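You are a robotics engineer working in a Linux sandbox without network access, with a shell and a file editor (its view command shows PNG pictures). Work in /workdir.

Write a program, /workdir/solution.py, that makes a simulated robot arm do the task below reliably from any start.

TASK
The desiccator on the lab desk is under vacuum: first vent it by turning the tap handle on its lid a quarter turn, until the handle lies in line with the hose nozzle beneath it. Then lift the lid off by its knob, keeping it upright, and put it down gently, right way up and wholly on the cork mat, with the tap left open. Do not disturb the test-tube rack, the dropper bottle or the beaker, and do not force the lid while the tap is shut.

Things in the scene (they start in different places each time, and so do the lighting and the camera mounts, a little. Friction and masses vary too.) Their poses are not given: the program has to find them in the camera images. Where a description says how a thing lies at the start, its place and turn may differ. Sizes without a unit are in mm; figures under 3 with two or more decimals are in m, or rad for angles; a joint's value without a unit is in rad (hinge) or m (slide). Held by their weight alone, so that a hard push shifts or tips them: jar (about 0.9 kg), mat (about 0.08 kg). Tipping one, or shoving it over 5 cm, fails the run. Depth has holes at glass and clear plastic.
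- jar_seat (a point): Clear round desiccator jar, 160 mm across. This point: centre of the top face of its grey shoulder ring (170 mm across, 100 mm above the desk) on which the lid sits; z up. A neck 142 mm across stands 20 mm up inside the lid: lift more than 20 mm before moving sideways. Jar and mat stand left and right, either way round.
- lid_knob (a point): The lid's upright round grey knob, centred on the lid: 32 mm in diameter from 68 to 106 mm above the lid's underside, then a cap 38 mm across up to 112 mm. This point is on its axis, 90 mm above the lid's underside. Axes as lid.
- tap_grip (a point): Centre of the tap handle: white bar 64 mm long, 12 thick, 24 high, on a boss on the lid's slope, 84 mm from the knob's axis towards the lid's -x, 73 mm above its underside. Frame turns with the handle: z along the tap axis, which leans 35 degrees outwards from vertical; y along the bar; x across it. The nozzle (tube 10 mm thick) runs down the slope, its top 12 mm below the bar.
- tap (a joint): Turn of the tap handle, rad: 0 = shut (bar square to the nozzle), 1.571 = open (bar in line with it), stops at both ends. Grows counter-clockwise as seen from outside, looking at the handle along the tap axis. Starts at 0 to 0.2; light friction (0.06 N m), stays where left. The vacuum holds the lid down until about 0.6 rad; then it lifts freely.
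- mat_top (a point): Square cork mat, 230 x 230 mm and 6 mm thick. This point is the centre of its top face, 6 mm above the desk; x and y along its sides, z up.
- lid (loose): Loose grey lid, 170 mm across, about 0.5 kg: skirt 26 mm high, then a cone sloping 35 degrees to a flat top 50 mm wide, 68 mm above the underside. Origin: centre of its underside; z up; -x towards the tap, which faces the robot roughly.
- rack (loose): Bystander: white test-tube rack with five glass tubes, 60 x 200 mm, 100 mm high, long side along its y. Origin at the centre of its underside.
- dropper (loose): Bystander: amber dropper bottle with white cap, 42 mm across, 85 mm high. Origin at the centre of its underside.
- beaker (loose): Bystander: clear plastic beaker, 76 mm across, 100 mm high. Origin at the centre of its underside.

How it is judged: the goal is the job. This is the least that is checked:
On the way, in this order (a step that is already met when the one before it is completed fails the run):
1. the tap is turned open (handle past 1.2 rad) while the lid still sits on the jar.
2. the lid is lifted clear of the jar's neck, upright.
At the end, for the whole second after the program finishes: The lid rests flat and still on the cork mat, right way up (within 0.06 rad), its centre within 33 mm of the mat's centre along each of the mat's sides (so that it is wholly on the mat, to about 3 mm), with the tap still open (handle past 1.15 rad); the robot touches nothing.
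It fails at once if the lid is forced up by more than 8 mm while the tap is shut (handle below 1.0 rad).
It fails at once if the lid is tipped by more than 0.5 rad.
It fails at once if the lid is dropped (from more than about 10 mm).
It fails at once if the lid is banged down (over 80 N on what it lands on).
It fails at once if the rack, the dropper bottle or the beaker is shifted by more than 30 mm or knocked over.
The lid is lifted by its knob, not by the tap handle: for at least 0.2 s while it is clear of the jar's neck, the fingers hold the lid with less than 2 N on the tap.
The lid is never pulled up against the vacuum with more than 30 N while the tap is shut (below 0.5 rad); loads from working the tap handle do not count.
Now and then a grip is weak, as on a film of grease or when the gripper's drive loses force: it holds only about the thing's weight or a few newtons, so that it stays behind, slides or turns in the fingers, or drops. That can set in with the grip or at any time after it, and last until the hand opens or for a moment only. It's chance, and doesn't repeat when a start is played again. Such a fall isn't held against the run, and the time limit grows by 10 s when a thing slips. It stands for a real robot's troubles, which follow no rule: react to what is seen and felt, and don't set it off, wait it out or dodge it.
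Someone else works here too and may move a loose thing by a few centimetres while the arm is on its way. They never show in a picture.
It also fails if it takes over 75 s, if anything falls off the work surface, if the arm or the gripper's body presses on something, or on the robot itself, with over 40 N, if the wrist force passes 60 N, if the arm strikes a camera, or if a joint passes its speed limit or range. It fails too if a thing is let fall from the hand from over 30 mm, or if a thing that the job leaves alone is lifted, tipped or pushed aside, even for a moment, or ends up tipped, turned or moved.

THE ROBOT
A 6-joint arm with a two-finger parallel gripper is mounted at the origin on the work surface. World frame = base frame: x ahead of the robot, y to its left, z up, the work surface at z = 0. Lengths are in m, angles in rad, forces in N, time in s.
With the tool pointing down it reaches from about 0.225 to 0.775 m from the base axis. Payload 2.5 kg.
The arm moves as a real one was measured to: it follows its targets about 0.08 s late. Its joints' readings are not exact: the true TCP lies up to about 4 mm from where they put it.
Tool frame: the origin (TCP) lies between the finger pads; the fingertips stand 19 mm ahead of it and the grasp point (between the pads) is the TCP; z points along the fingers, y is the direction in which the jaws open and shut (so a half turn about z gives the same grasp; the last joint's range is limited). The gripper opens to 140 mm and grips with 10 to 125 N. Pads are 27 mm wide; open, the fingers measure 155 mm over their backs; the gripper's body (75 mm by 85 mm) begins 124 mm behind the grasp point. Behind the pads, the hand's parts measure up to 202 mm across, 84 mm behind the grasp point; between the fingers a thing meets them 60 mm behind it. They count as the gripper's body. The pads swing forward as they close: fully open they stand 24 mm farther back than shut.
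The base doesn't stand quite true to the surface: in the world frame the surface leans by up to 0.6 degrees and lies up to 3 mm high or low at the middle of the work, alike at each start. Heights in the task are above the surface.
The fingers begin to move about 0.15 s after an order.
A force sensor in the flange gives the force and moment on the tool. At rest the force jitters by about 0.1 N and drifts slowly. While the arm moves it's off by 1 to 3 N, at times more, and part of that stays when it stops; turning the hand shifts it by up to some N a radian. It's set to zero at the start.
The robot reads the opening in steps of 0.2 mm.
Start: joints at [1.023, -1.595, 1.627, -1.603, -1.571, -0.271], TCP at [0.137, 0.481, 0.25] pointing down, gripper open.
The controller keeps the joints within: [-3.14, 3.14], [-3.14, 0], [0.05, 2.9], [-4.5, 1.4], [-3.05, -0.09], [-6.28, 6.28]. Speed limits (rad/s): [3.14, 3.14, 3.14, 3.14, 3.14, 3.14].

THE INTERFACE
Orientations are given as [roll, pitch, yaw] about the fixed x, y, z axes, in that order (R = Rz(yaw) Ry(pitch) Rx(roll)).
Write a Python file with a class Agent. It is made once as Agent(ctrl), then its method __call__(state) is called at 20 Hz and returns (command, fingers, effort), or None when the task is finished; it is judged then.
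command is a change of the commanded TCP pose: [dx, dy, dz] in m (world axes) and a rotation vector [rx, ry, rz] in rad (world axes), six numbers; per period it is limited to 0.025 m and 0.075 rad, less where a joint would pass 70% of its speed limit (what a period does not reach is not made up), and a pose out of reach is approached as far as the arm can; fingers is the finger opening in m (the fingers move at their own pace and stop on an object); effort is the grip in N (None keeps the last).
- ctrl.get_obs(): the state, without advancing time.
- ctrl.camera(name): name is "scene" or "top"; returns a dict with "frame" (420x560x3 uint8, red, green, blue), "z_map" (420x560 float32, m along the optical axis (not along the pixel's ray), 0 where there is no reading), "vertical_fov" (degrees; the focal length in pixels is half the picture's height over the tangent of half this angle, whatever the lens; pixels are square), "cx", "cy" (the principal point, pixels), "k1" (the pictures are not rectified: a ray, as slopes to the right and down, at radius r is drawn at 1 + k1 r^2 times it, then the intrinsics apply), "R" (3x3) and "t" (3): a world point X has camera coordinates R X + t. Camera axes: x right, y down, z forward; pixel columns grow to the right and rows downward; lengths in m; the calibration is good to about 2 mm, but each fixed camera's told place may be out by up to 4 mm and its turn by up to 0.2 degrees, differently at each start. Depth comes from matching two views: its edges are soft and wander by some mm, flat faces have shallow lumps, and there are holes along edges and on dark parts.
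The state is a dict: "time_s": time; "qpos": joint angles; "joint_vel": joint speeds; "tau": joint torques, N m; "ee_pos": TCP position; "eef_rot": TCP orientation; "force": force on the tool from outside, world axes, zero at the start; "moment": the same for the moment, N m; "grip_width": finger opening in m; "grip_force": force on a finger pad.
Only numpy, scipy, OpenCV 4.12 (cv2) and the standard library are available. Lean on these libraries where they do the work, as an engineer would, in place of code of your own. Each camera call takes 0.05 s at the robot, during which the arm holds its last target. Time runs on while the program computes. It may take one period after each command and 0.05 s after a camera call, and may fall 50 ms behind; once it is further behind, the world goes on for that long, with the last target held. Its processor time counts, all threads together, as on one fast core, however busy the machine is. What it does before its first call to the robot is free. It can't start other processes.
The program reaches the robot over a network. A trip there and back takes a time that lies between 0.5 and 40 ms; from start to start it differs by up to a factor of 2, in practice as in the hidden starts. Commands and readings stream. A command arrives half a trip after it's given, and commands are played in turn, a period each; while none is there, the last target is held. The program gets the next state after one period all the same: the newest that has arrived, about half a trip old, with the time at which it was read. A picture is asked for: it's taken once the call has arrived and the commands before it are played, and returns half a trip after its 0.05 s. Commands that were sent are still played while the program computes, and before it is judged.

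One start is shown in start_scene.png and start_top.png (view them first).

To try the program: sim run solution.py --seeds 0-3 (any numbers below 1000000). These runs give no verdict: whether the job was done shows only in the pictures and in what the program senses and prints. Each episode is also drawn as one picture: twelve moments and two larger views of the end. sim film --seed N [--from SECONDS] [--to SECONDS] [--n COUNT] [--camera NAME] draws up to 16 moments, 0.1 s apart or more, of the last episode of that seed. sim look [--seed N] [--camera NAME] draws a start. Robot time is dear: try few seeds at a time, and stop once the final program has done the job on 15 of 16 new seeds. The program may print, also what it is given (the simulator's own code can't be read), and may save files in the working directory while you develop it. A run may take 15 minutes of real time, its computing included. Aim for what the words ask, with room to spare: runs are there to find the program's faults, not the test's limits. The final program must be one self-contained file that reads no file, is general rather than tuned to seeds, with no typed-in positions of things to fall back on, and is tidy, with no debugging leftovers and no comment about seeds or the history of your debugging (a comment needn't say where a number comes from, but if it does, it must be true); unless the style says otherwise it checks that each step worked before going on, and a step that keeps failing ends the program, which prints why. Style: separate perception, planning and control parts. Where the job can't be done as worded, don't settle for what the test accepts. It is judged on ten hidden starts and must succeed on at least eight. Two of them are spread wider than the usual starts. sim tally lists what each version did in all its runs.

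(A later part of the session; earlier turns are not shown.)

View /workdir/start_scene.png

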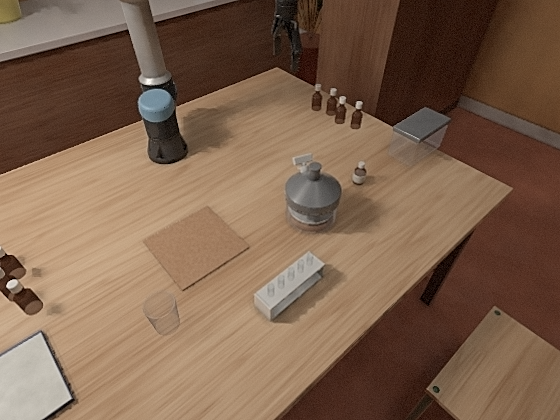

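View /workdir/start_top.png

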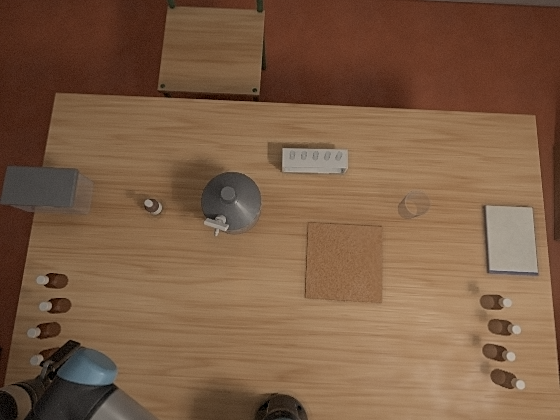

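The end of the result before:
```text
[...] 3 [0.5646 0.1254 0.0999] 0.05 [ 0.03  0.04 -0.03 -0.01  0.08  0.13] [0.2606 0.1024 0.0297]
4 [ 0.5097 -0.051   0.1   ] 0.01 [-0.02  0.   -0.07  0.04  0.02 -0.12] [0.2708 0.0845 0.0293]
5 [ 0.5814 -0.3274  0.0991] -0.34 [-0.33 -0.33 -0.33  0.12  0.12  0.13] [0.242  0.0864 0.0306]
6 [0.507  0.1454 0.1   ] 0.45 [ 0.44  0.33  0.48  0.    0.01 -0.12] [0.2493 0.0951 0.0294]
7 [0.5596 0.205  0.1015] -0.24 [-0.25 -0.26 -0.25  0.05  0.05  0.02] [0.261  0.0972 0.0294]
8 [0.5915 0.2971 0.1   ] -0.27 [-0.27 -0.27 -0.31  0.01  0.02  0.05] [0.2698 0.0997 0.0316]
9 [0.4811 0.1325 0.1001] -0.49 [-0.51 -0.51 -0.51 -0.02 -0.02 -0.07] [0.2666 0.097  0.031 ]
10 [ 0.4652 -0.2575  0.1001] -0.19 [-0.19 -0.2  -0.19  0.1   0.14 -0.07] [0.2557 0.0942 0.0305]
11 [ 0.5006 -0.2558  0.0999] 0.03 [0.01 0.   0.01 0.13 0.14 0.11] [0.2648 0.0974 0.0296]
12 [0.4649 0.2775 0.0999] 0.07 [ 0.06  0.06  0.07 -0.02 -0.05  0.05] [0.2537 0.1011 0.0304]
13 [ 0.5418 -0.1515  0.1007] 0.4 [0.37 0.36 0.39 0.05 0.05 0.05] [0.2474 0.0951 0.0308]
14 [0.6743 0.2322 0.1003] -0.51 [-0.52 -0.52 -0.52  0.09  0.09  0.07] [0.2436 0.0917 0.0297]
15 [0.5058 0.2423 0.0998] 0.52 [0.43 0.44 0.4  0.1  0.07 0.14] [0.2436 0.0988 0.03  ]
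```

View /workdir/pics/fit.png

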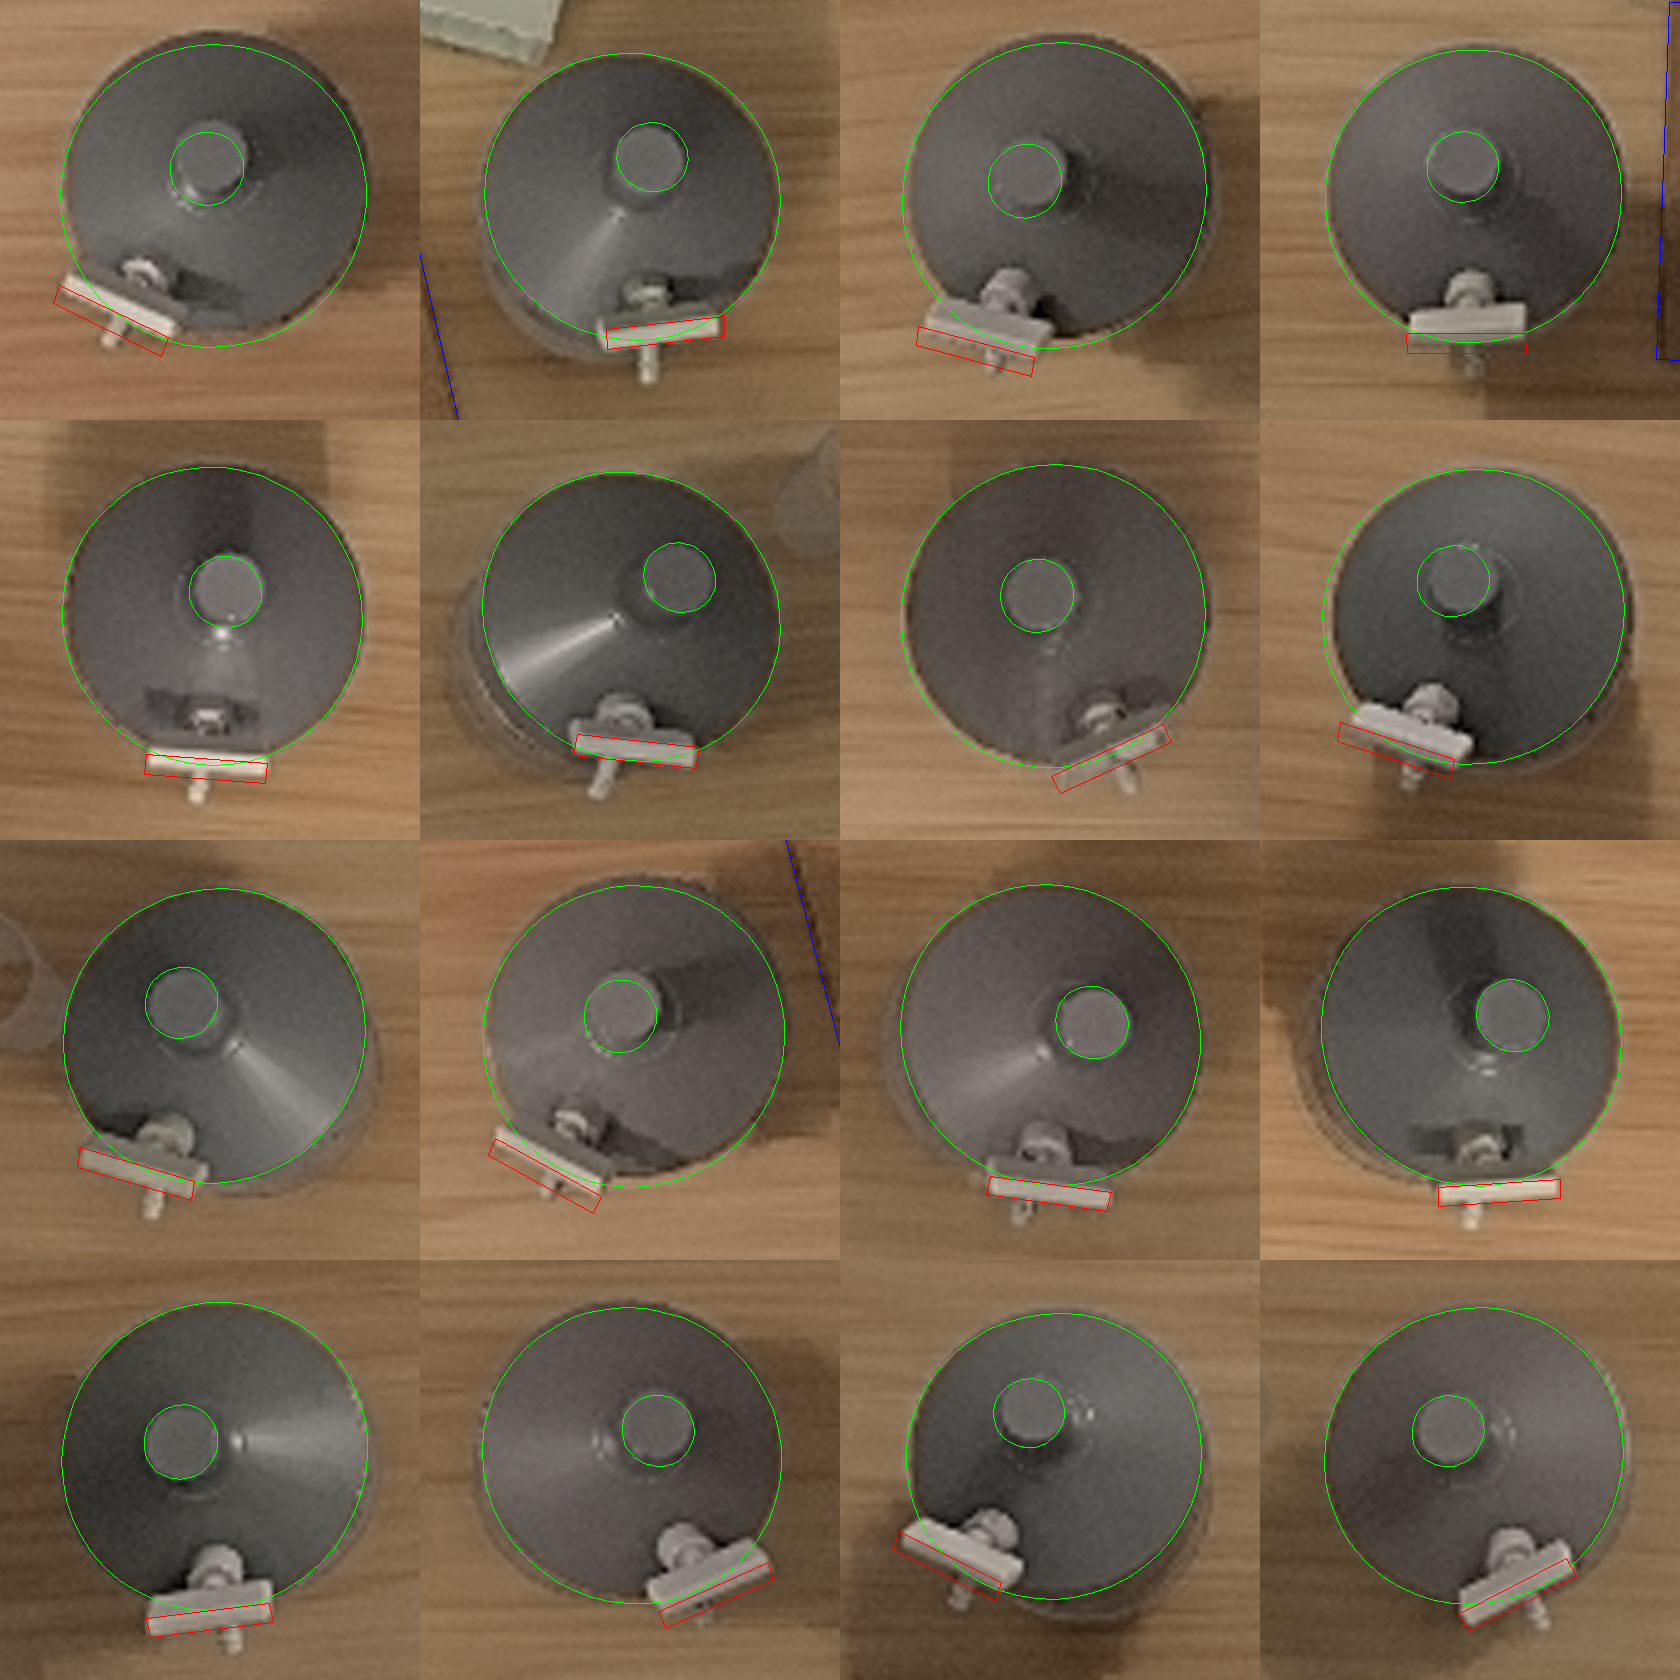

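```bash
cd /workdir; cat > exp.py <<'E'

import pickle,time
class Agent:
    def __init__(s,ctrl):
        s.v=Vision(ctrl); s.g=s.run(); s.w=0.14; s.e=10; s.log=[]; s.ph=''
    def __call__(s,st):
        s.st=st
        r=next(s.g,None)
        s.log.append((s.ph,st,s.p.copy(),s.R.copy(),s.w))
        if r is None: pickle.dump(s.log,open('data/exp.pkl','wb'))
        return r
    def step(s,p,R):
        c=np.r_[p-s.p,Rotation.from_matrix(R@s.R.T).as_rotvec()]; s.p,s.R=p,R
        yield c,s.w,s.e
    def wait(s,t):
        for _ in range(round(t/DT)): yield from s.step(s.p,s.R)
    def move(s,p,R,v=.25,w=1.0):
        p0,R0=s.p,s.R; rv=Rotation.from_matrix(R@R0.T).as_rotvec()
        n=int(max(np.linalg.norm(p-p0)/v*1.57,np.linalg.norm(rv)/w*1.57,.5)/DT)
        for i in range(1,n+1):
            a=(1-np.cos(np.pi*i/n))/2; yield from s.step(p0+a*(p-p0),Rotation.from_rotvec(a*rv).as_matrix()@R0)
    def close(s,rate):
        f0=s.st['force']
        for i in range(100):
            s.w=max(s.w-rate*DT,0); y=s.R[:,1]; f=(s.st['force']-f0)@y
            f=np.sign(f)*max(abs(f)-.4,0)
            yield from s.step(s.p+y*np.clip(f*.002,-.01,.01)*DT,s.R)
            if s.st['grip_force']>5: break
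        s.w=0
        yield from s.wait(.6)
    def run(s):
        s.p=s.st['ee_pos'].copy(); s.R=Rotation.from_euler('xyz',s.st['eef_rot']).as_matrix()
        s.v.look(3); lid=s.v.lid(); tap=s.v.tap(lid); mat=s.v.mat()
        def hand(t): y=-t.frame[:,0]; z=-t.axis; return np.c_[np.cross(y,z),y,z]
        s.w=.04; s.ph='go'; g=tap.centre+.008*tap.axis
        yield from s.move(g+.05*tap.axis+UP*.05,hand(tap))
        yield from s.move(g+.04*tap.axis,hand(tap)); yield from s.wait(.3)
        pickle.dump({n:[s.v.cameras[0].ctrl.camera(n) for _ in range(4)] for n in('top','scene')},open('data/e1.pkl','wb'))
        s.ph='in'; yield from s.move(g,s.R,.06); yield from s.wait(.5)
        s.ph='close'; yield from s.close(.01)
        s.ph='turn'; f0=s.st['force']; s.e=20
        for a in np.arange(tap.angle,1.6,.02):
            f=s.st['force']-f0; y=s.R[:,1]; f=f@y
            yield from s.step(s.p+y*f*.0005*DT,hand(replace(tap,angle=a)))
        s.ph='end'; yield from s.wait(.5); s.w=.045; s.ph='open'; yield from s.wait(.8)
        s.ph='out'; yield from s.move(s.p+.06*tap.axis,s.R,.1)
        y=unit(s.R[:,1]*[1,1,0]); R=np.c_[np.cross(y,-UP),y,-UP]; k=lid.origin+UP*.096; s.w=.065
        yield from s.move(k+UP*.07,R); yield from s.wait(.3)
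        pickle.dump({n:[s.v.cameras[0].ctrl.camera(n) for _ in range(4)] for n in('top','scene')},open('data/e2.pkl','wb'))
        s.ph='down'; yield from s.move(k,R,.08); yield from s.wait(.5); s.e=10
        s.ph='close2'; yield from s.close(.01); s.e=60; yield from s.wait(.5)
        s.ph='lift'; yield from s.move(s.p+UP*.06,R,.05); yield from s.wait(.5)
        s.ph='carry'; yield from s.move(np.r_[mat.centre,s.p[2]],R,.15); yield from s.wait(.5)
        pickle.dump({n:[s.v.cameras[0].ctrl.camera(n) for _ in range(4)] for n in('top','scene')},open('data/e3.pkl','wb'))
        s.ph='lower'; yield from s.move(np.r_[mat.centre,.096+.025],R,.1); yield from s.wait(.5)
        pickle.dump({n:[s.v.cameras[0].ctrl.camera(n) for _ in range(4)] for n in('top','scene')},open('data/e4.pkl','wb'))
        s.ph='touch'; f0=s.st['force']
        while s.st['force'][2]-f0[2]<4 and s.p[2]>.09: yield from s.step(s.p-UP*.0004,R)
        s.ph='rest'; yield from s.wait(.5); s.w=.07; s.ph='rel'; yield from s.wait(.8)
        s.ph='up';yield from s.move(s.p+UP*.1,R)
E
cat p1.py exp.py > e.py; sim run e.py --seeds 0
cat > pl.py <<'E'
import pickle,sys,numpy as np
np.set_printoptions(precision=2,suppress=True,linewidth=200,floatmode='fixed',sign=' ')
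L=pickle.load(open(sys.argv[1],'rb'))
for i,(ph,st,p,R,w) in enumerate(L):
    if i%(2 if ph in sys.argv[2:] else 6): continue
    print(ph,'%.2f'%st['time_s'],'err',(st['ee_pos']-p)@R*1e3,'F',st['force']@R,'M',st['moment']@R,'w %.1f %.1f gf %.1f'%(w*1e3,st['grip_width']*1e3,st['grip_force']),'py %.1f'%(p@R[:,1]*1e3) if 'close' in ph else '')
E
python3 pl.py data/exp.pkl close turn close2 rest; ls pics
```

```text
seed 0: ran (39.45 s, 0.38 s of it while the program computed)
  peaks (forces smoothed over 0.04 s; joint_speed as a share of its limit): {'wrist_N': 11.05, 'joint_speed': 0.36}
seed 0 drawn, picture: /workdir/pics/film_19_0.png
1 run
go 0.00 err [ 0.19 -0.30  0.02] F [ 0.00  0.00  0.00] M [-0.00  0.00 -0.00] w 40.0 140.1 gf 0.0 
go 1.21 err [  6.38 -10.06   0.31] F [ 1.06 -0.06  0.77] M [ 0.04  0.05  0.01] w 40.0 115.7 gf 0.0 
go 1.51 err [ 12.68 -20.58  -0.67] F [ 1.03  0.06  0.79] M [ 0.11  0.06  0.01] w 40.0 41.4 gf 0.0 
go 1.81 err [ 17.09 -28.86  -3.55] F [ 0.59 -0.60  1.02] M [ 0.23  0.06  0.01] w 40.0 40.0 gf 0.0 
go 2.11 err [ 19.06 -33.70  -7.81] F [ 0.71 -0.19  0.71] M [ 0.36  0.11  0.00] w 40.0 40.0 gf 0.0 
go 2.41 err [ 18.56 -34.33 -12.00] F [ 0.51  0.63  1.64] M [ 0.56  0.11 -0.00] w 40.0 40.0 gf 0.0 
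go 2.71 err [ 16.01 -30.82 -14.37] F [ 0.94 -0.34  2.19] M [ 0.70  0.14 -0.01] w 40.0 40.0 gf 0.0 
go 3.01 err [ 12.06 -23.99 -13.65] F [-1.48 -0.04  1.48] M [ 0.85  0.16 -0.01] w 40.0 40.0 gf 0.0 
go 3.31 err [  7.34 -15.00  -9.61] F [-0.10  1.11  3.14] M [ 0.96  0.16  0.00] w 40.0 40.0 gf 0.0 
go 3.61 err [ 2.30 -4.83 -3.21] F [ 0.35 -0.22  3.28] M [ 1.01  0.16 -0.00] w 40.0 40.0 gf 0.0 
go 3.91 err [ -1.94  11.82 -21.00] F [ 0.78  1.60  1.43] M [ 0.96  0.19 -0.01] w 40.0 40.0 gf 0.0 
go 4.21 err [-0.72  3.49 -6.52] F [ 0.67  1.08  3.23] M [ 1.13  0.23 -0.01] w 40.0 40.0 gf 0.0 
in 4.51 err [-0.00 -0.01 -0.23] F [ 0.06  0.47  2.63] M [ 1.06  0.19 -0.01] w 40.0 40.0 gf 0.0 
in 5.53 err [ 0.05  0.05 -7.38] F [-0.04  0.97  2.26] M [ 1.04  0.20  0.00] w 40.0 40.0 gf 0.0 
in 5.83 err [ 0.02  0.02 -9.81] F [ 0.49  0.75  2.39] M [ 1.06  0.22  0.01] w 40.0 40.0 gf 0.0 
in 6.13 err [-0.02 -0.04 -4.12] F [ 0.11  0.28  2.34] M [ 1.06  0.20 -0.00] w 40.0 40.0 gf 0.0 
in 6.43 err [-0.03 -0.00  0.02] F [ 0.50  0.88  2.06] M [ 1.05  0.21 -0.00] w 40.0 40.0 gf 0.0 
close 6.73 err [ 0.00 -0.00 -0.00] F [ 0.61  1.18  2.03] M [ 1.05  0.21  0.01] w 39.5 40.0 gf 0.0 py 410.2
close 6.83 err [-0.00  0.01 -0.00] F [ 0.62  0.65  1.75] M [ 1.05  0.21 -0.00] w 38.5 40.0 gf 0.0 py 410.2
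close 6.93 err [ 0.00  0.02  0.00] F [ 0.67  1.02  2.01] M [ 1.05  0.21 -0.00] w 37.5 39.8 gf 0.0 py 410.1
close 7.03 err [ 0.00  0.01 -0.01] F [ 0.40  1.04  2.28] M [ 1.05  0.21 -0.01] w 36.5 38.9 gf 0.0 py 410.1
close 7.13 err [ 0.00  0.01  0.00] F [ 0.52  0.66  2.14] M [ 1.05  0.22 -0.00] w 35.5 37.7 gf 0.0 py 410.1
close 7.23 err [ 0.00  0.02  0.00] F [ 0.69  0.95  2.07] M [ 1.05  0.21 -0.01] w 34.5 36.8 gf 0.0 py 410.1
close 7.33 err [ 0.01  0.02 -0.01] F [ 0.68  0.65  2.18] M [ 1.06  0.20  0.00] w 33.5 35.9 gf 0.0 py 410.1
close 7.43 err [ 0.01  0.01 -0.00] F [ 0.59  0.99  2.11] M [ 1.04  0.21  0.00] w 32.5 34.7 gf 0.0 py 410.1
close 7.53 err [-0.00  0.00 -0.00] F [ 0.65  0.83  2.13] M [ 1.05  0.21  0.00] w 31.5 33.8 gf 0.0 py 410.1
close 7.63 err [-0.00 -0.00  0.00] F [ 0.57  1.07  2.07] M [ 1.03  0.22  0.00] w 30.5 32.9 gf 0.0 py 410.1
close 7.73 err [ 0.00 -0.00 -0.00] F [ 0.76  1.04  2.03] M [ 1.04  0.21 -0.00] w 29.5 31.7 gf 0.0 py 410.1
close 7.83 err [-0.00  0.01 -0.00] F [ 0.54  0.92  1.92] M [ 1.04  0.21  0.00] w 28.5 30.8 gf 0.0 py 410.1
close 7.93 err [ 0.00  0.00 -0.00] F [ 0.83  1.02  2.34] M [ 1.05  0.22 -0.01] w 27.5 29.9 gf 0.0 py 410.1
close 8.03 err [-0.00 -0.00  0.01] F [ 0.43  0.84  2.19] M [ 1.05  0.21 -0.00] w 26.5 28.8 gf 0.0 py 410.1
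close 8.13 err [-0.00  0.01 -0.00] F [ 0.75  0.92  2.58] M [ 1.05  0.21  0.00] w 25.5 27.8 gf 0.0 py 410.1
close 8.23 err [ 0.00  0.00 -0.00] F [ 0.81  1.14  2.13] M [ 1.05  0.21 -0.01] w 24.5 26.7 gf 0.0 py 410.1
close 8.33 err [ 0.00 -0.00  0.00] F [ 0.48  1.05  2.42] M [ 1.04  0.22  0.00] w 23.5 25.8 gf 0.0 py 410.1
close 8.43 err [-0.01 -0.00  0.01] F [ 0.54  0.96  2.13] M [ 1.04  0.22 -0.00] w 22.5 24.8 gf 0.0 py 410.1
close 8.53 err [ 0.00  0.00  0.00] F [ 0.79  0.92  2.00] M [ 1.04  0.21  0.01] w 21.5 23.7 gf 0.0 py 410.1
close 8.63 err [ 0.00  0.01 -0.01] F [ 0.73  0.86  2.41] M [ 1.05  0.20  0.01] w 20.5 22.8 gf 0.0 py 410.1
close 8.73 err [ 0.00  0.00 -0.00] F [ 0.77  1.14  2.20] M [ 1.04  0.21 -0.00] w 19.5 21.9 gf 0.0 py 410.1
close 8.83 err [-0.01 -0.00  0.00] F [ 0.56  0.95  2.12] M [ 1.04  0.20  0.01] w 18.5 20.7 gf 0.0 py 410.1
close 8.93 err [-0.00  0.04 -0.03] F [ 0.52  2.04  2.58] M [ 0.49  0.27 -0.02] w 17.5 19.8 gf 0.9 py 410.1
close 9.03 err [-0.02 -0.11 -0.10] F [ 0.09  3.97  1.89] M [ 0.02  0.20 -0.05] w 16.5 18.9 gf 1.6 py 410.6
close 9.13 err [-0.05 -0.21 -0.17] F [-0.10  3.96  1.36] M [-0.12  0.09 -0.03] w 15.5 17.9 gf 1.8 py 411.0
close 9.23 err [-0.05 -0.21 -0.20] F [-0.28  3.88  1.01] M [-0.14  0.06 -0.04] w 14.5 16.8 gf 1.8 py 411.5
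close 9.33 err [-0.04 -0.27 -0.21] F [ 0.07  4.30  0.98] M [-0.18  0.07 -0.03] w 13.5 15.9 gf 1.9 py 412.0
close 9.43 err [-0.03 -0.30 -0.22] F [-0.08  4.17  0.92] M [-0.12  0.09 -0.04] w 12.5 14.9 gf 1.8 py 412.5
close 9.53 err [-0.02 -0.27 -0.22] F [ 0.09  3.90  1.29] M [-0.04  0.10 -0.03] w 11.5 13.8 gf 1.7 py 413.0
close 9.63 err [-0.02 -0.20 -0.22] F [-0.02  3.79  0.76] M [-0.02  0.07 -0.04] w 10.5 12.9 gf 1.7 py 413.4
close 9.73 err [-0.02 -0.08 -0.23] F [-0.45  2.57 -0.57] M [ 0.36  0.02 -0.08] w 9.5 12.0 gf 4.2 py 413.8
close 9.83 err [ 0.02  0.13 -0.23] F [-1.11  0.82 -2.29] M [ 1.09 -0.10 -0.05] w 0.0 11.5 gf 9.8 py 413.8
close 9.93 err [ 0.01  0.21 -0.20] F [-1.10  0.46 -2.08] M [ 1.11 -0.14 -0.03] w 0.0 11.5 gf 9.7 py 413.8
close 10.03 err [ 0.02  0.21 -0.20] F [-1.10  0.76 -1.92] M [ 1.09 -0.16 -0.03] w 0.0 11.5 gf 9.7 py 413.8
close 10.13 err [ 0.01  0.22 -0.20] F [-1.31  0.92 -1.84] M [ 1.09 -0.16 -0.03] w 0.0 11.5 gf 9.7 py 413.8
close 10.23 err [ 0.02  0.22 -0.20] F [-1.23  0.82 -2.03] M [ 1.10 -0.16 -0.03] w 0.0 11.5 gf 9.7 py 413.8
close 10.33 err [ 0.02  0.22 -0.20] F [-1.08  0.70 -1.93] M [ 1.11 -0.17 -0.02] w 0.0 11.5 gf 9.7 py 413.8
turn 10.43 err [ 0.02  0.21 -0.20] F [-0.49  1.19 -3.93] M [ 0.91 -0.05 -0.01] w 0.0 10.8 gf 24.5 
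turn 10.53 err [ 0.02  0.24 -0.22] F [-0.96  0.83 -1.92] M [ 1.10 -0.03  0.06] w 0.0 10.8 gf 24.3 
turn 10.63 err [ 0.02  0.16 -0.18] F [-0.94  0.72 -0.98] M [ 1.22  0.09  0.06] w 0.0 10.8 gf 24.2 
turn 10.73 err [ 0.02  0.10 -0.11] F [-0.39 -0.61 -0.18] M [ 1.32  0.21  0.06] w 0.0 10.8 gf 24.1 
turn 10.83 err [ 0.01  0.08 -0.04] F [-0.28 -1.47  0.44] M [ 1.39  0.30  0.05] w 0.0 10.8 gf 24.0 
turn 10.93 err [ 0.04  0.04  0.00] F [ 0.14 -2.13  2.10] M [ 1.44  0.42  0.07] w 0.0 10.8 gf 23.9 
turn 11.03 err [ 0.05  0.01  0.05] F [ 0.15 -2.21  2.28] M [ 1.46  0.51  0.07] w 0.0 10.8 gf 23.8 
turn 11.13 err [ 0.04  0.03  0.09] F [-0.15 -3.13  2.54] M [ 1.50  0.56  0.06] w 0.0 10.8 gf 23.8 
turn 11.23 err [ 0.05  0.05  0.11] F [ 1.09 -3.55  2.51] M [ 1.50  0.63  0.06] w 0.0 10.8 gf 23.8 
turn 11.33 err [ 0.06  0.08  0.12] F [ 0.61 -4.32  2.69] M [ 1.49  0.69  0.06] w 0.0 10.8 gf 23.8 
turn 11.43 err [ 0.07  0.08  0.13] F [ 1.24 -3.88  3.35] M [ 1.43  0.75  0.07] w 0.0 10.8 gf 23.8 
turn 11.53 err [ 0.08  0.10  0.12] F [ 0.90 -4.01  2.31] M [ 1.42  0.81  0.07] w 0.0 10.8 gf 23.8 
turn 11.63 err [ 0.09  0.10  0.11] F [ 0.55 -4.17  1.74] M [ 1.40  0.85  0.06] w 0.0 10.8 gf 23.8 
turn 11.73 err [ 0.09  0.09  0.12] F [ 0.80 -3.67  3.09] M [ 1.35  0.90  0.06] w 0.0 10.8 gf 23.8 
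turn 11.83 err [ 0.10  0.11  0.11] F [ 1.49 -5.04  2.93] M [ 1.33  0.97  0.06] w 0.0 10.8 gf 23.8 
turn 11.93 err [ 0.10  0.14  0.11] F [ 1.42 -3.93  3.18] M [ 1.27  1.02  0.07] w 0.0 10.8 gf 23.8 
turn 12.03 err [ 0.11  0.17  0.11] F [ 1.54 -5.71  3.35] M [ 1.27  1.05  0.06] w 0.0 10.8 gf 23.8 
turn 12.13 err [ 0.11  0.22  0.10] F [ 2.18 -5.55  2.88] M [ 1.22  1.10  0.06] w 0.0 10.8 gf 23.8 
turn 12.23 err [ 0.11  0.23  0.11] F [ 2.47 -5.54  2.15] M [ 1.18  1.14  0.07] w 0.0 10.8 gf 23.8 
turn 12.33 err [ 0.10  0.25  0.10] F [ 2.69 -5.32  1.77] M [ 1.11  1.15  0.06] w 0.0 10.8 gf 23.8 
turn 12.43 err [ 0.08  0.28  0.11] F [ 2.88 -5.96  2.69] M [ 1.00  1.13  0.07] w 0.0 10.8 gf 23.7 
turn 12.53 err [ 0.07  0.26  0.10] F [ 3.22 -5.13  2.89] M [ 0.88  1.10  0.07] w 0.0 10.8 gf 23.7 
turn 12.63 err [ 0.06  0.28  0.10] F [ 2.97 -6.13  2.55] M [ 0.84  1.14  0.07] w 0.0 10.8 gf 23.7 
turn 12.73 err [ 0.07  0.34  0.09] F [ 2.99 -6.57  2.92] M [ 0.79  1.17  0.07] w 0.0 10.8 gf 23.7 
turn 12.83 err [ 0.06  0.34  0.10] F [ 2.85 -6.16  3.06] M [ 0.68  1.14  0.06] w 0.0 10.8 gf 23.7 
turn 12.93 err [ 0.05  0.37  0.09] F [ 3.04 -6.59  3.66] M [ 0.61  1.13  0.06] w 0.0 10.8 gf 23.7 
turn 13.03 err [ 0.04  0.39  0.08] F [ 2.93 -6.34  3.78] M [ 0.50  1.13  0.07] w 0.0 10.8 gf 23.6 
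turn 13.13 err [ 0.03  0.37  0.08] F [ 3.32 -6.57  3.43] M [ 0.44  1.12  0.07] w 0.0 10.8 gf 23.6 
turn 13.23 err [ 0.03  0.40  0.08] F [ 3.85 -6.62  4.23] M [ 0.37  1.11  0.07] w 0.0 10.8 gf 23.6 
turn 13.33 err [ 0.01  0.46  0.07] F [ 4.28 -7.38  3.73] M [ 0.33  1.12  0.07] w 0.0 10.8 gf 23.6 
turn 13.43 err [ 0.01  0.46  0.07] F [ 4.89 -7.05  3.00] M [ 0.25  1.13  0.08] w 0.0 10.8 gf 23.6 
turn 13.53 err [-0.00  0.46  0.06] F [ 5.49 -6.41  3.79] M [ 0.18  1.13  0.08] w 0.0 10.8 gf 23.6 
turn 13.63 err [-0.01  0.48  0.05] F [ 4.80 -7.62  4.48] M [ 0.14  1.10  0.07] w 0.0 10.8 gf 23.6 
turn 13.73 err [-0.01  0.48  0.04] F [ 4.82 -6.77  4.07] M [ 0.04  1.09  0.08] w 0.0 10.8 gf 23.6 
turn 13.83 err [-0.01  0.50  0.04] F [ 5.51 -7.89  3.74] M [-0.01  1.10  0.08] w 0.0 10.8 gf 23.6 
turn 13.93 err [-0.02  0.54  0.03] F [ 5.93 -7.78  3.38] M [-0.06  1.10  0.09] w 0.0 10.8 gf 23.6 
end 14.23 err [-0.12 -0.06  0.00] F [ 5.25 -8.98  2.66] M [ 0.35  1.00  0.29] w 0.0 10.8 gf 23.7 
open 14.53 err [-0.14 -0.06 -0.00] F [ 5.08 -8.75  2.76] M [ 0.35  1.01  0.30] w 45.0 10.8 gf 23.7 
open 14.83 err [-0.00 -0.00  0.01] F [ 5.86 -8.56  1.90] M [ 0.24  1.30  0.03] w 45.0 44.4 gf 0.0 
open 15.13 err [ 0.00 -0.00  0.00] F [ 5.59 -8.24  1.92] M [ 0.24  1.31  0.02] w 45.0 45.1 gf 0.0 
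out 15.43 err [ 0.08 -0.03  6.50] F [ 5.69 -8.45  2.57] M [ 0.24  1.31  0.02] w 45.0 45.1 gf 0.0 
out 15.73 err [ 0.07 -0.04 16.55] F [ 4.63 -7.64  2.88] M [ 0.24  1.29  0.02] w 45.0 45.1 gf 0.0 
out 16.03 err [-0.07  0.07 10.00] F [ 4.74 -8.22  2.32] M [ 0.23  1.29  0.02] w 45.0 45.1 gf 0.0 
out 16.33 err [12.29 -0.17 -3.07] F [ 6.78 -8.69  1.87] M [ 0.26  1.48  0.04] w 65.0 45.1 gf 0.0 
out 16.63 err [33.52 -0.39  0.59] F [ 6.36 -7.73  2.63] M [ 0.23  1.14  0.07] w 65.0 65.1 gf 0.0 
out 16.93 err [22.83 -0.45  5.96] F [ 3.24 -8.83  1.61] M [ 0.28  0.38  0.06] w 65.0 65.1 gf 0.0 
out 17.23 err [-0.03 -0.17  0.44] F [ 4.12 -8.91  0.11] M [ 0.30  0.06  0.03] w 65.0 65.1 gf 0.0 
down 18.26 err [-0.01  0.00 -2.08] F [ 5.13 -9.15  0.55] M [ 0.32  0.18  0.02] w 65.0 65.1 gf 0.0 
down 18.56 err [-0.05  0.03 -9.82] F [ 5.98 -8.95 -1.02] M [ 0.31  0.18  0.02] w 65.0 65.1 gf 0.0 
down 18.86 err [ -0.03   0.02 -13.07] F [ 5.37 -7.75  0.05] M [ 0.31  0.18  0.02] w 65.0 65.1 gf 0.0 
down 19.16 err [  0.01  -0.01 -10.19] F [ 5.88 -8.79 -0.13] M [ 0.30  0.20  0.03] w 65.0 65.1 gf 0.0 
down 19.46 err [ 0.03 -0.02 -2.56] F [ 5.49 -8.33  0.20] M [ 0.29  0.19  0.03] w 65.0 65.1 gf 0.0 
down 19.76 err [-0.00 -0.00  0.00] F [ 5.15 -7.56 -0.07] M [ 0.28  0.19  0.02] w 65.0 65.1 gf 0.0 
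close2 20.06 err [-0.00  0.00 -0.00] F [ 4.87 -7.67 -0.53] M [ 0.26  0.19  0.03] w 64.0 65.1 gf 0.0 py 358.8
close2 20.16 err [-0.00 -0.00 -0.00] F [ 5.07 -7.42 -0.32] M [ 0.27  0.19  0.03] w 63.0 65.1 gf 0.0 py 358.8
close2 20.26 err [-0.00  0.00 -0.01] F [ 5.14 -7.42 -0.47] M [ 0.27  0.17  0.03] w 62.0 64.4 gf 0.0 py 358.8
close2 20.36 err [ 0.00 -0.00  0.00] F [ 5.35 -7.47 -0.42] M [ 0.27  0.19  0.03] w 61.0 63.2 gf 0.0 py 358.8
close2 20.46 err [-0.00  0.00 -0.00] F [ 5.11 -7.62 -0.36] M [ 0.27  0.19  0.02] w 60.0 62.3 gf 0.0 py 358.8
close2 20.56 err [ 0.01  0.00  0.00] F [ 5.07 -7.66 -0.42] M [ 0.28  0.18  0.02] w 59.0 61.2 gf 0.0 py 358.8
close2 20.66 err [-0.00 -0.00 -0.00] F [ 5.23 -7.66 -0.19] M [ 0.28  0.19  0.03] w 58.0 60.3 gf 0.0 py 358.8
close2 20.76 err [ 0.00 -0.00  0.00] F [ 4.83 -7.48 -0.35] M [ 0.27  0.19  0.03] w 57.0 59.3 gf 0.0 py 358.8
close2 20.86 err [-0.00  0.00  0.00] F [ 4.97 -7.71 -0.50] M [ 0.27  0.19  0.02] w 56.0 58.2 gf 0.0 py 358.8
close2 20.96 err [-0.00  0.00 -0.00] F [ 5.03 -7.56 -0.47] M [ 0.27  0.19  0.02] w 55.0 57.3 gf 0.0 py 358.8
close2 21.06 err [ 0.00 -0.00  0.00] F [ 5.04 -7.74 -0.48] M [ 0.27  0.19  0.03] w 54.0 56.4 gf 0.0 py 358.8
close2 21.16 err [-0.00  0.00 -0.00] F [ 5.07 -7.76 -0.23] M [ 0.27  0.19  0.03] w 53.0 55.2 gf 0.0 py 358.8
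close2 21.26 err [ 0.00 -0.00  0.00] F [ 5.05 -7.70 -0.35] M [ 0.28  0.19  0.02] w 52.0 54.3 gf 0.0 py 358.8
close2 21.36 err [ 0.00 -0.00  0.00] F [ 5.10 -7.55 -0.39] M [ 0.28  0.19  0.03] w 51.0 53.4 gf 0.0 py 358.8
close2 21.46 err [-0.00 -0.00  0.00] F [ 5.26 -7.37 -0.16] M [ 0.27  0.18  0.03] w 50.0 52.2 gf 0.0 py 358.8
close2 21.56 err [-0.00 -0.00 -0.00] F [ 5.14 -7.57 -0.52] M [ 0.27  0.19  0.02] w 49.0 51.3 gf 0.0 py 358.8
close2 21.66 err [-0.00 -0.00  0.00] F [ 5.23 -7.57 -0.32] M [ 0.28  0.18  0.02] w 48.0 50.4 gf 0.0 py 358.8
close2 21.76 err [-0.00 -0.00  0.00] F [ 5.33 -7.60 -0.47] M [ 0.27  0.19  0.02] w 47.0 49.2 gf 0.0 py 358.8
close2 21.86 err [ 0.00 -0.00  0.00] F [ 5.00 -7.80 -0.34] M [ 0.26  0.20  0.02] w 46.0 48.3 gf 0.0 py 358.8
close2 21.96 err [-0.00 -0.01  0.00] F [ 5.08 -7.27 -0.34] M [ 0.27  0.19  0.02] w 45.0 47.4 gf 0.0 py 358.8
close2 22.06 err [ 0.00 -0.01  0.00] F [ 5.22 -7.45 -0.49] M [ 0.26  0.18  0.03] w 44.0 46.2 gf 0.0 py 358.8
close2 22.16 err [ 0.00 -0.00  0.00] F [ 5.31 -7.54 -0.41] M [ 0.28  0.19  0.03] w 43.0 45.3 gf 0.0 py 358.8
close2 22.26 err [-0.03  0.16 -0.01] F [  5.61 -10.44  -1.67] M [ 1.17  0.29  0.04] w 42.0 44.4 gf 1.3 py 358.5
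close2 22.36 err [-0.07  0.48 -0.06] F [  5.94 -10.07  -2.30] M [ 1.14  0.27  0.04] w 41.0 43.2 gf 1.3 py 358.1
close2 22.46 err [-0.08  0.39 -0.10] F [ 5.78 -9.54 -2.25] M [ 1.05  0.27  0.05] w 40.0 42.3 gf 1.2 py 357.8
close2 22.56 err [-0.10  0.43 -0.14] F [  5.36 -10.55  -2.49] M [ 1.18  0.27  0.04] w 39.0 41.4 gf 1.4 py 357.3
close2 22.66 err [-0.12  0.59 -0.15] F [  5.51 -10.50  -2.40] M [ 1.14  0.23  0.04] w 38.0 40.2 gf 1.3 py 356.8
close2 22.76 err [-0.12  0.49 -0.13] F [  5.65 -10.23  -2.23] M [ 1.06  0.19  0.04] w 37.0 39.3 gf 1.2 py 356.5
close2 22.86 err [-0.12  0.45 -0.14] F [ 5.26 -9.82 -2.21] M [ 1.13  0.21  0.04] w 36.0 38.4 gf 1.3 py 356.1
close2 22.96 err [-0.13  0.33 -0.16] F [ 5.84 -8.10 -2.60] M [ 0.44  0.21  0.03] w 0.0 37.5 gf 5.7 py 355.9
close2 23.06 err [-0.12  0.25 -0.23] F [ 4.87 -6.29 -1.74] M [-0.22  0.05  0.02] w 0.0 37.3 gf 9.7 py 355.9
close2 23.16 err [-0.12  0.25 -0.22] F [ 4.91 -6.02 -1.90] M [-0.29  0.03  0.02] w 0.0 37.3 gf 9.7 py 355.9
close2 23.26 err [-0.12  0.25 -0.23] F [ 4.61 -6.00 -1.68] M [-0.27  0.03  0.03] w 0.0 37.3 gf 9.7 py 355.9
close2 23.36 err [-0.12  0.24 -0.22] F [ 4.62 -5.97 -1.86] M [-0.26  0.03  0.02] w 0.0 37.3 gf 9.7 py 355.9
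close2 23.46 err [-0.12  0.25 -0.23] F [ 4.65 -5.98 -1.97] M [-0.25  0.04  0.03] w 0.0 37.3 gf 9.7 py 355.9
close2 23.56 err [-0.12  0.24 -0.23] F [ 4.63 -6.03 -1.86] M [-0.27  0.04  0.02] w 0.0 37.3 gf 9.7 py 355.9
close2 23.66 err [-0.20  0.24 -0.46] F [ 5.71 -7.13 -4.84] M [-0.01  0.26  0.04] w 0.0 35.2 gf 58.5 py 355.9
close2 23.76 err [-0.20  0.25 -0.46] F [ 5.48 -7.08 -4.70] M [-0.00  0.26  0.03] w 0.0 35.2 gf 58.5 py 355.9
close2 23.86 err [-0.20  0.24 -0.46] F [ 5.68 -7.28 -4.66] M [-0.02  0.25  0.05] w 0.0 35.2 gf 58.5 py 355.9
close2 23.96 err [-0.19  0.25 -0.45] F [ 5.54 -6.77 -4.78] M [-0.02  0.24  0.03] w 0.0 35.2 gf 58.5 py 355.9
lift 24.26 err [-0.07  0.13  2.09] F [ 4.38 -7.42  2.19] M [ 0.10  0.01  0.02] w 0.0 35.0 gf 58.8 
lift 24.56 err [ 0.26 -0.13  6.28] F [ 5.98 -8.04  4.75] M [ 0.29  0.24  0.03] w 0.0 35.0 gf 59.0 
lift 24.86 err [ 0.23 -0.12  8.35] F [ 5.01 -8.06  5.37] M [ 0.30  0.19  0.02] w 0.0 35.0 gf 59.0 
lift 25.16 err [ 0.21 -0.11  8.41] F [ 5.09 -8.83  5.04] M [ 0.29  0.19  0.03] w 0.0 35.0 gf 59.0 
lift 25.46 err [ 0.18 -0.10  6.45] F [ 5.76 -8.39  5.36] M [ 0.29  0.19  0.03] w 0.0 35.0 gf 59.0 
lift 25.76 err [ 0.17 -0.09  2.96] F [ 5.51 -8.17  4.01] M [ 0.31  0.19  0.02] w 0.0 35.0 gf 59.0 
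lift 26.06 err [ 0.16 -0.09  0.43] F [ 5.30 -8.65  4.14] M [ 0.30  0.18  0.02] w 0.0 35.0 gf 59.0 
lift 26.36 err [ 0.19 -0.10  0.44] F [ 5.19 -8.46  4.45] M [ 0.31  0.19  0.03] w 0.0 35.0 gf 59.0 
carry 26.66 err [ 3.16  4.91  0.44] F [ 5.97 -7.76  4.48] M [ 0.25  0.23  0.03] w 0.0 35.0 gf 59.0 
carry 26.96 err [  6.97  11.37   0.44] F [ 5.81 -8.29  4.68] M [ 0.24  0.22  0.03] w 0.0 35.0 gf 59.0 
carry 27.26 err [ 10.00  16.56   0.43] F [ 4.93 -7.48  5.60] M [ 0.24  0.20  0.02] w 0.0 35.0 gf 59.0 
carry 27.56 err [ 11.94  19.87   0.42] F [ 5.59 -8.15  5.21] M [ 0.27  0.22  0.02] w 0.0 35.0 gf 59.0 
carry 27.86 err [ 12.56  20.96   0.42] F [ 5.53 -8.40  4.79] M [ 0.27  0.21  0.02] w 0.0 35.0 gf 59.0 
carry 28.16 err [ 11.80  19.68   0.43] F [ 4.81 -7.90  5.60] M [ 0.30  0.20  0.02] w 0.0 35.0 gf 59.0 
carry 28.46 err [  9.75  16.18   0.45] F [ 5.82 -9.13  5.63] M [ 0.30  0.18  0.02] w 0.0 35.0 gf 59.0 
carry 28.76 err [  6.61  10.86   0.46] F [ 5.68 -8.23  4.43] M [ 0.34  0.19  0.04] w 0.0 35.0 gf 59.0 
carry 29.06 err [ 2.77  4.31  0.48] F [ 5.52 -8.19  4.68] M [ 0.33  0.17  0.03] w 0.0 35.0 gf 59.0 
carry 29.36 err [ 0.22 -0.01  0.47] F [ 5.13 -8.40  5.12] M [ 0.31  0.19  0.03] w 0.0 35.0 gf 59.0 
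carry 29.66 err [ 0.22  0.00  0.46] F [ 5.14 -8.38  5.33] M [ 0.30  0.20  0.02] w 0.0 35.0 gf 59.0 
lower 30.68 err [ 0.17  0.00 -4.72] F [ 5.55 -8.50  4.21] M [ 0.29  0.20  0.03] w 0.0 35.0 gf 59.0 
lower 30.98 err [  0.18   0.00 -10.92] F [ 5.17 -8.51  4.15] M [ 0.30  0.19  0.02] w 0.0 35.0 gf 59.0 
lower 31.28 err [  0.20   0.00 -14.86] F [ 5.46 -7.28  5.23] M [ 0.29  0.17  0.02] w 0.0 35.0 gf 59.0 
lower 31.58 err [  0.24   0.00 -15.77] F [ 5.75 -8.71  4.88] M [ 0.30  0.21  0.02] w 0.0 35.0 gf 59.0 
lower 31.88 err [  0.29   0.00 -13.47] F [ 5.49 -8.26  5.25] M [ 0.30  0.19  0.02] w 0.0 35.0 gf 59.0 
lower 32.18 err [ 0.34  0.00 -8.41] F [ 5.05 -8.40  4.55] M [ 0.31  0.20  0.03] w 0.0 35.0 gf 59.0 
lower 32.48 err [ 0.37  0.00 -1.60] F [ 5.69 -8.25  4.89] M [ 0.31  0.21  0.03] w 0.0 35.0 gf 59.0 
lower 32.78 err [ 0.32  0.00  0.45] F [ 5.04 -9.11  4.48] M [ 0.32  0.19  0.02] w 0.0 35.0 gf 59.0 
touch 33.81 err [ 0.32  0.01 -0.36] F [ 5.14 -8.88  4.54] M [ 0.33  0.18  0.03] w 0.0 35.0 gf 59.0 
touch 34.11 err [ 0.31  0.00 -0.86] F [ 5.52 -8.67  4.36] M [ 0.32  0.19  0.02] w 0.0 35.0 gf 59.0 
touch 34.41 err [ 0.32  0.00 -0.85] F [ 4.78 -8.42  4.76] M [ 0.31  0.18  0.03] w 0.0 35.0 gf 59.0 
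touch 34.71 err [ 0.32  0.00 -0.86] F [ 5.29 -8.38  3.99] M [ 0.30  0.20  0.02] w 0.0 35.0 gf 59.0 
touch 35.01 err [ 0.33  0.00 -0.86] F [ 4.99 -8.19  5.01] M [ 0.30  0.19  0.03] w 0.0 35.0 gf 59.0 
touch 35.31 err [ 0.33  0.00 -0.86] F [ 5.94 -8.68  4.36] M [ 0.31  0.19  0.04] w 0.0 35.0 gf 59.0 
touch 35.61 err [ 0.32  0.00 -0.87] F [ 5.16 -9.01  4.88] M [ 0.32  0.20  0.03] w 0.0 35.0 gf 59.0 
touch 35.91 err [ 0.33  0.00 -0.86] F [ 5.36 -9.16  4.66] M [ 0.32  0.20  0.02] w 0.0 35.0 gf 59.0 
rest 36.21 err [ 0.23  0.00 -0.61] F [ 7.98 -8.79 -3.61] M [ 0.35  1.14  0.02] w 0.0 35.0 gf 59.6 
rest 36.31 err [ 0.06  0.00 -0.49] F [ 10.78  -8.67 -10.46] M [ 0.37  1.92  0.03] w 0.0 35.0 gf 60.2 
rest 36.41 err [ 0.01  0.01 -0.50] F [10.87 -8.57 -9.45] M [ 0.39  1.84  0.02] w 0.0 35.0 gf 60.2 
rest 36.51 err [ 0.01  0.01 -0.50] F [10.60 -8.79 -9.57] M [ 0.38  1.83  0.03] w 0.0 35.0 gf 60.2 
rest 36.61 err [ 0.01  0.02 -0.50] F [10.65 -8.67 -9.38] M [ 0.38  1.83  0.03] w 0.0 35.0 gf 60.2 
rel 36.81 err [ 0.00  0.01 -0.50] F [10.53 -8.78 -9.43] M [ 0.38  1.84  0.02] w 70.0 35.0 gf 60.2 
rel 37.11 err [ 0.00  0.00 -0.00] F [ 5.26 -8.57  0.08] M [ 0.30  0.20  0.02] w 70.0 69.9 gf 0.0 
rel 37.41 err [ 0.00  0.00  0.00] F [ 5.27 -8.13 -0.12] M [ 0.29  0.20  0.02] w 70.0 69.9 gf 0.0 
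up 37.71 err [ 0.39 -0.01 31.08] F [ 5.15 -8.28  1.87] M [ 0.29  0.22  0.03] w 70.0 69.9 gf 0.0 
up 38.01 err [-0.24  0.00 26.40] F [ 5.97 -8.01 -1.25] M [ 0.30  0.21  0.03] w 70.0 69.9 gf 0.0 
all_scene.png
all_top.png
film_19_0.png
fit.png
fit2.png
h.png
z.png
```

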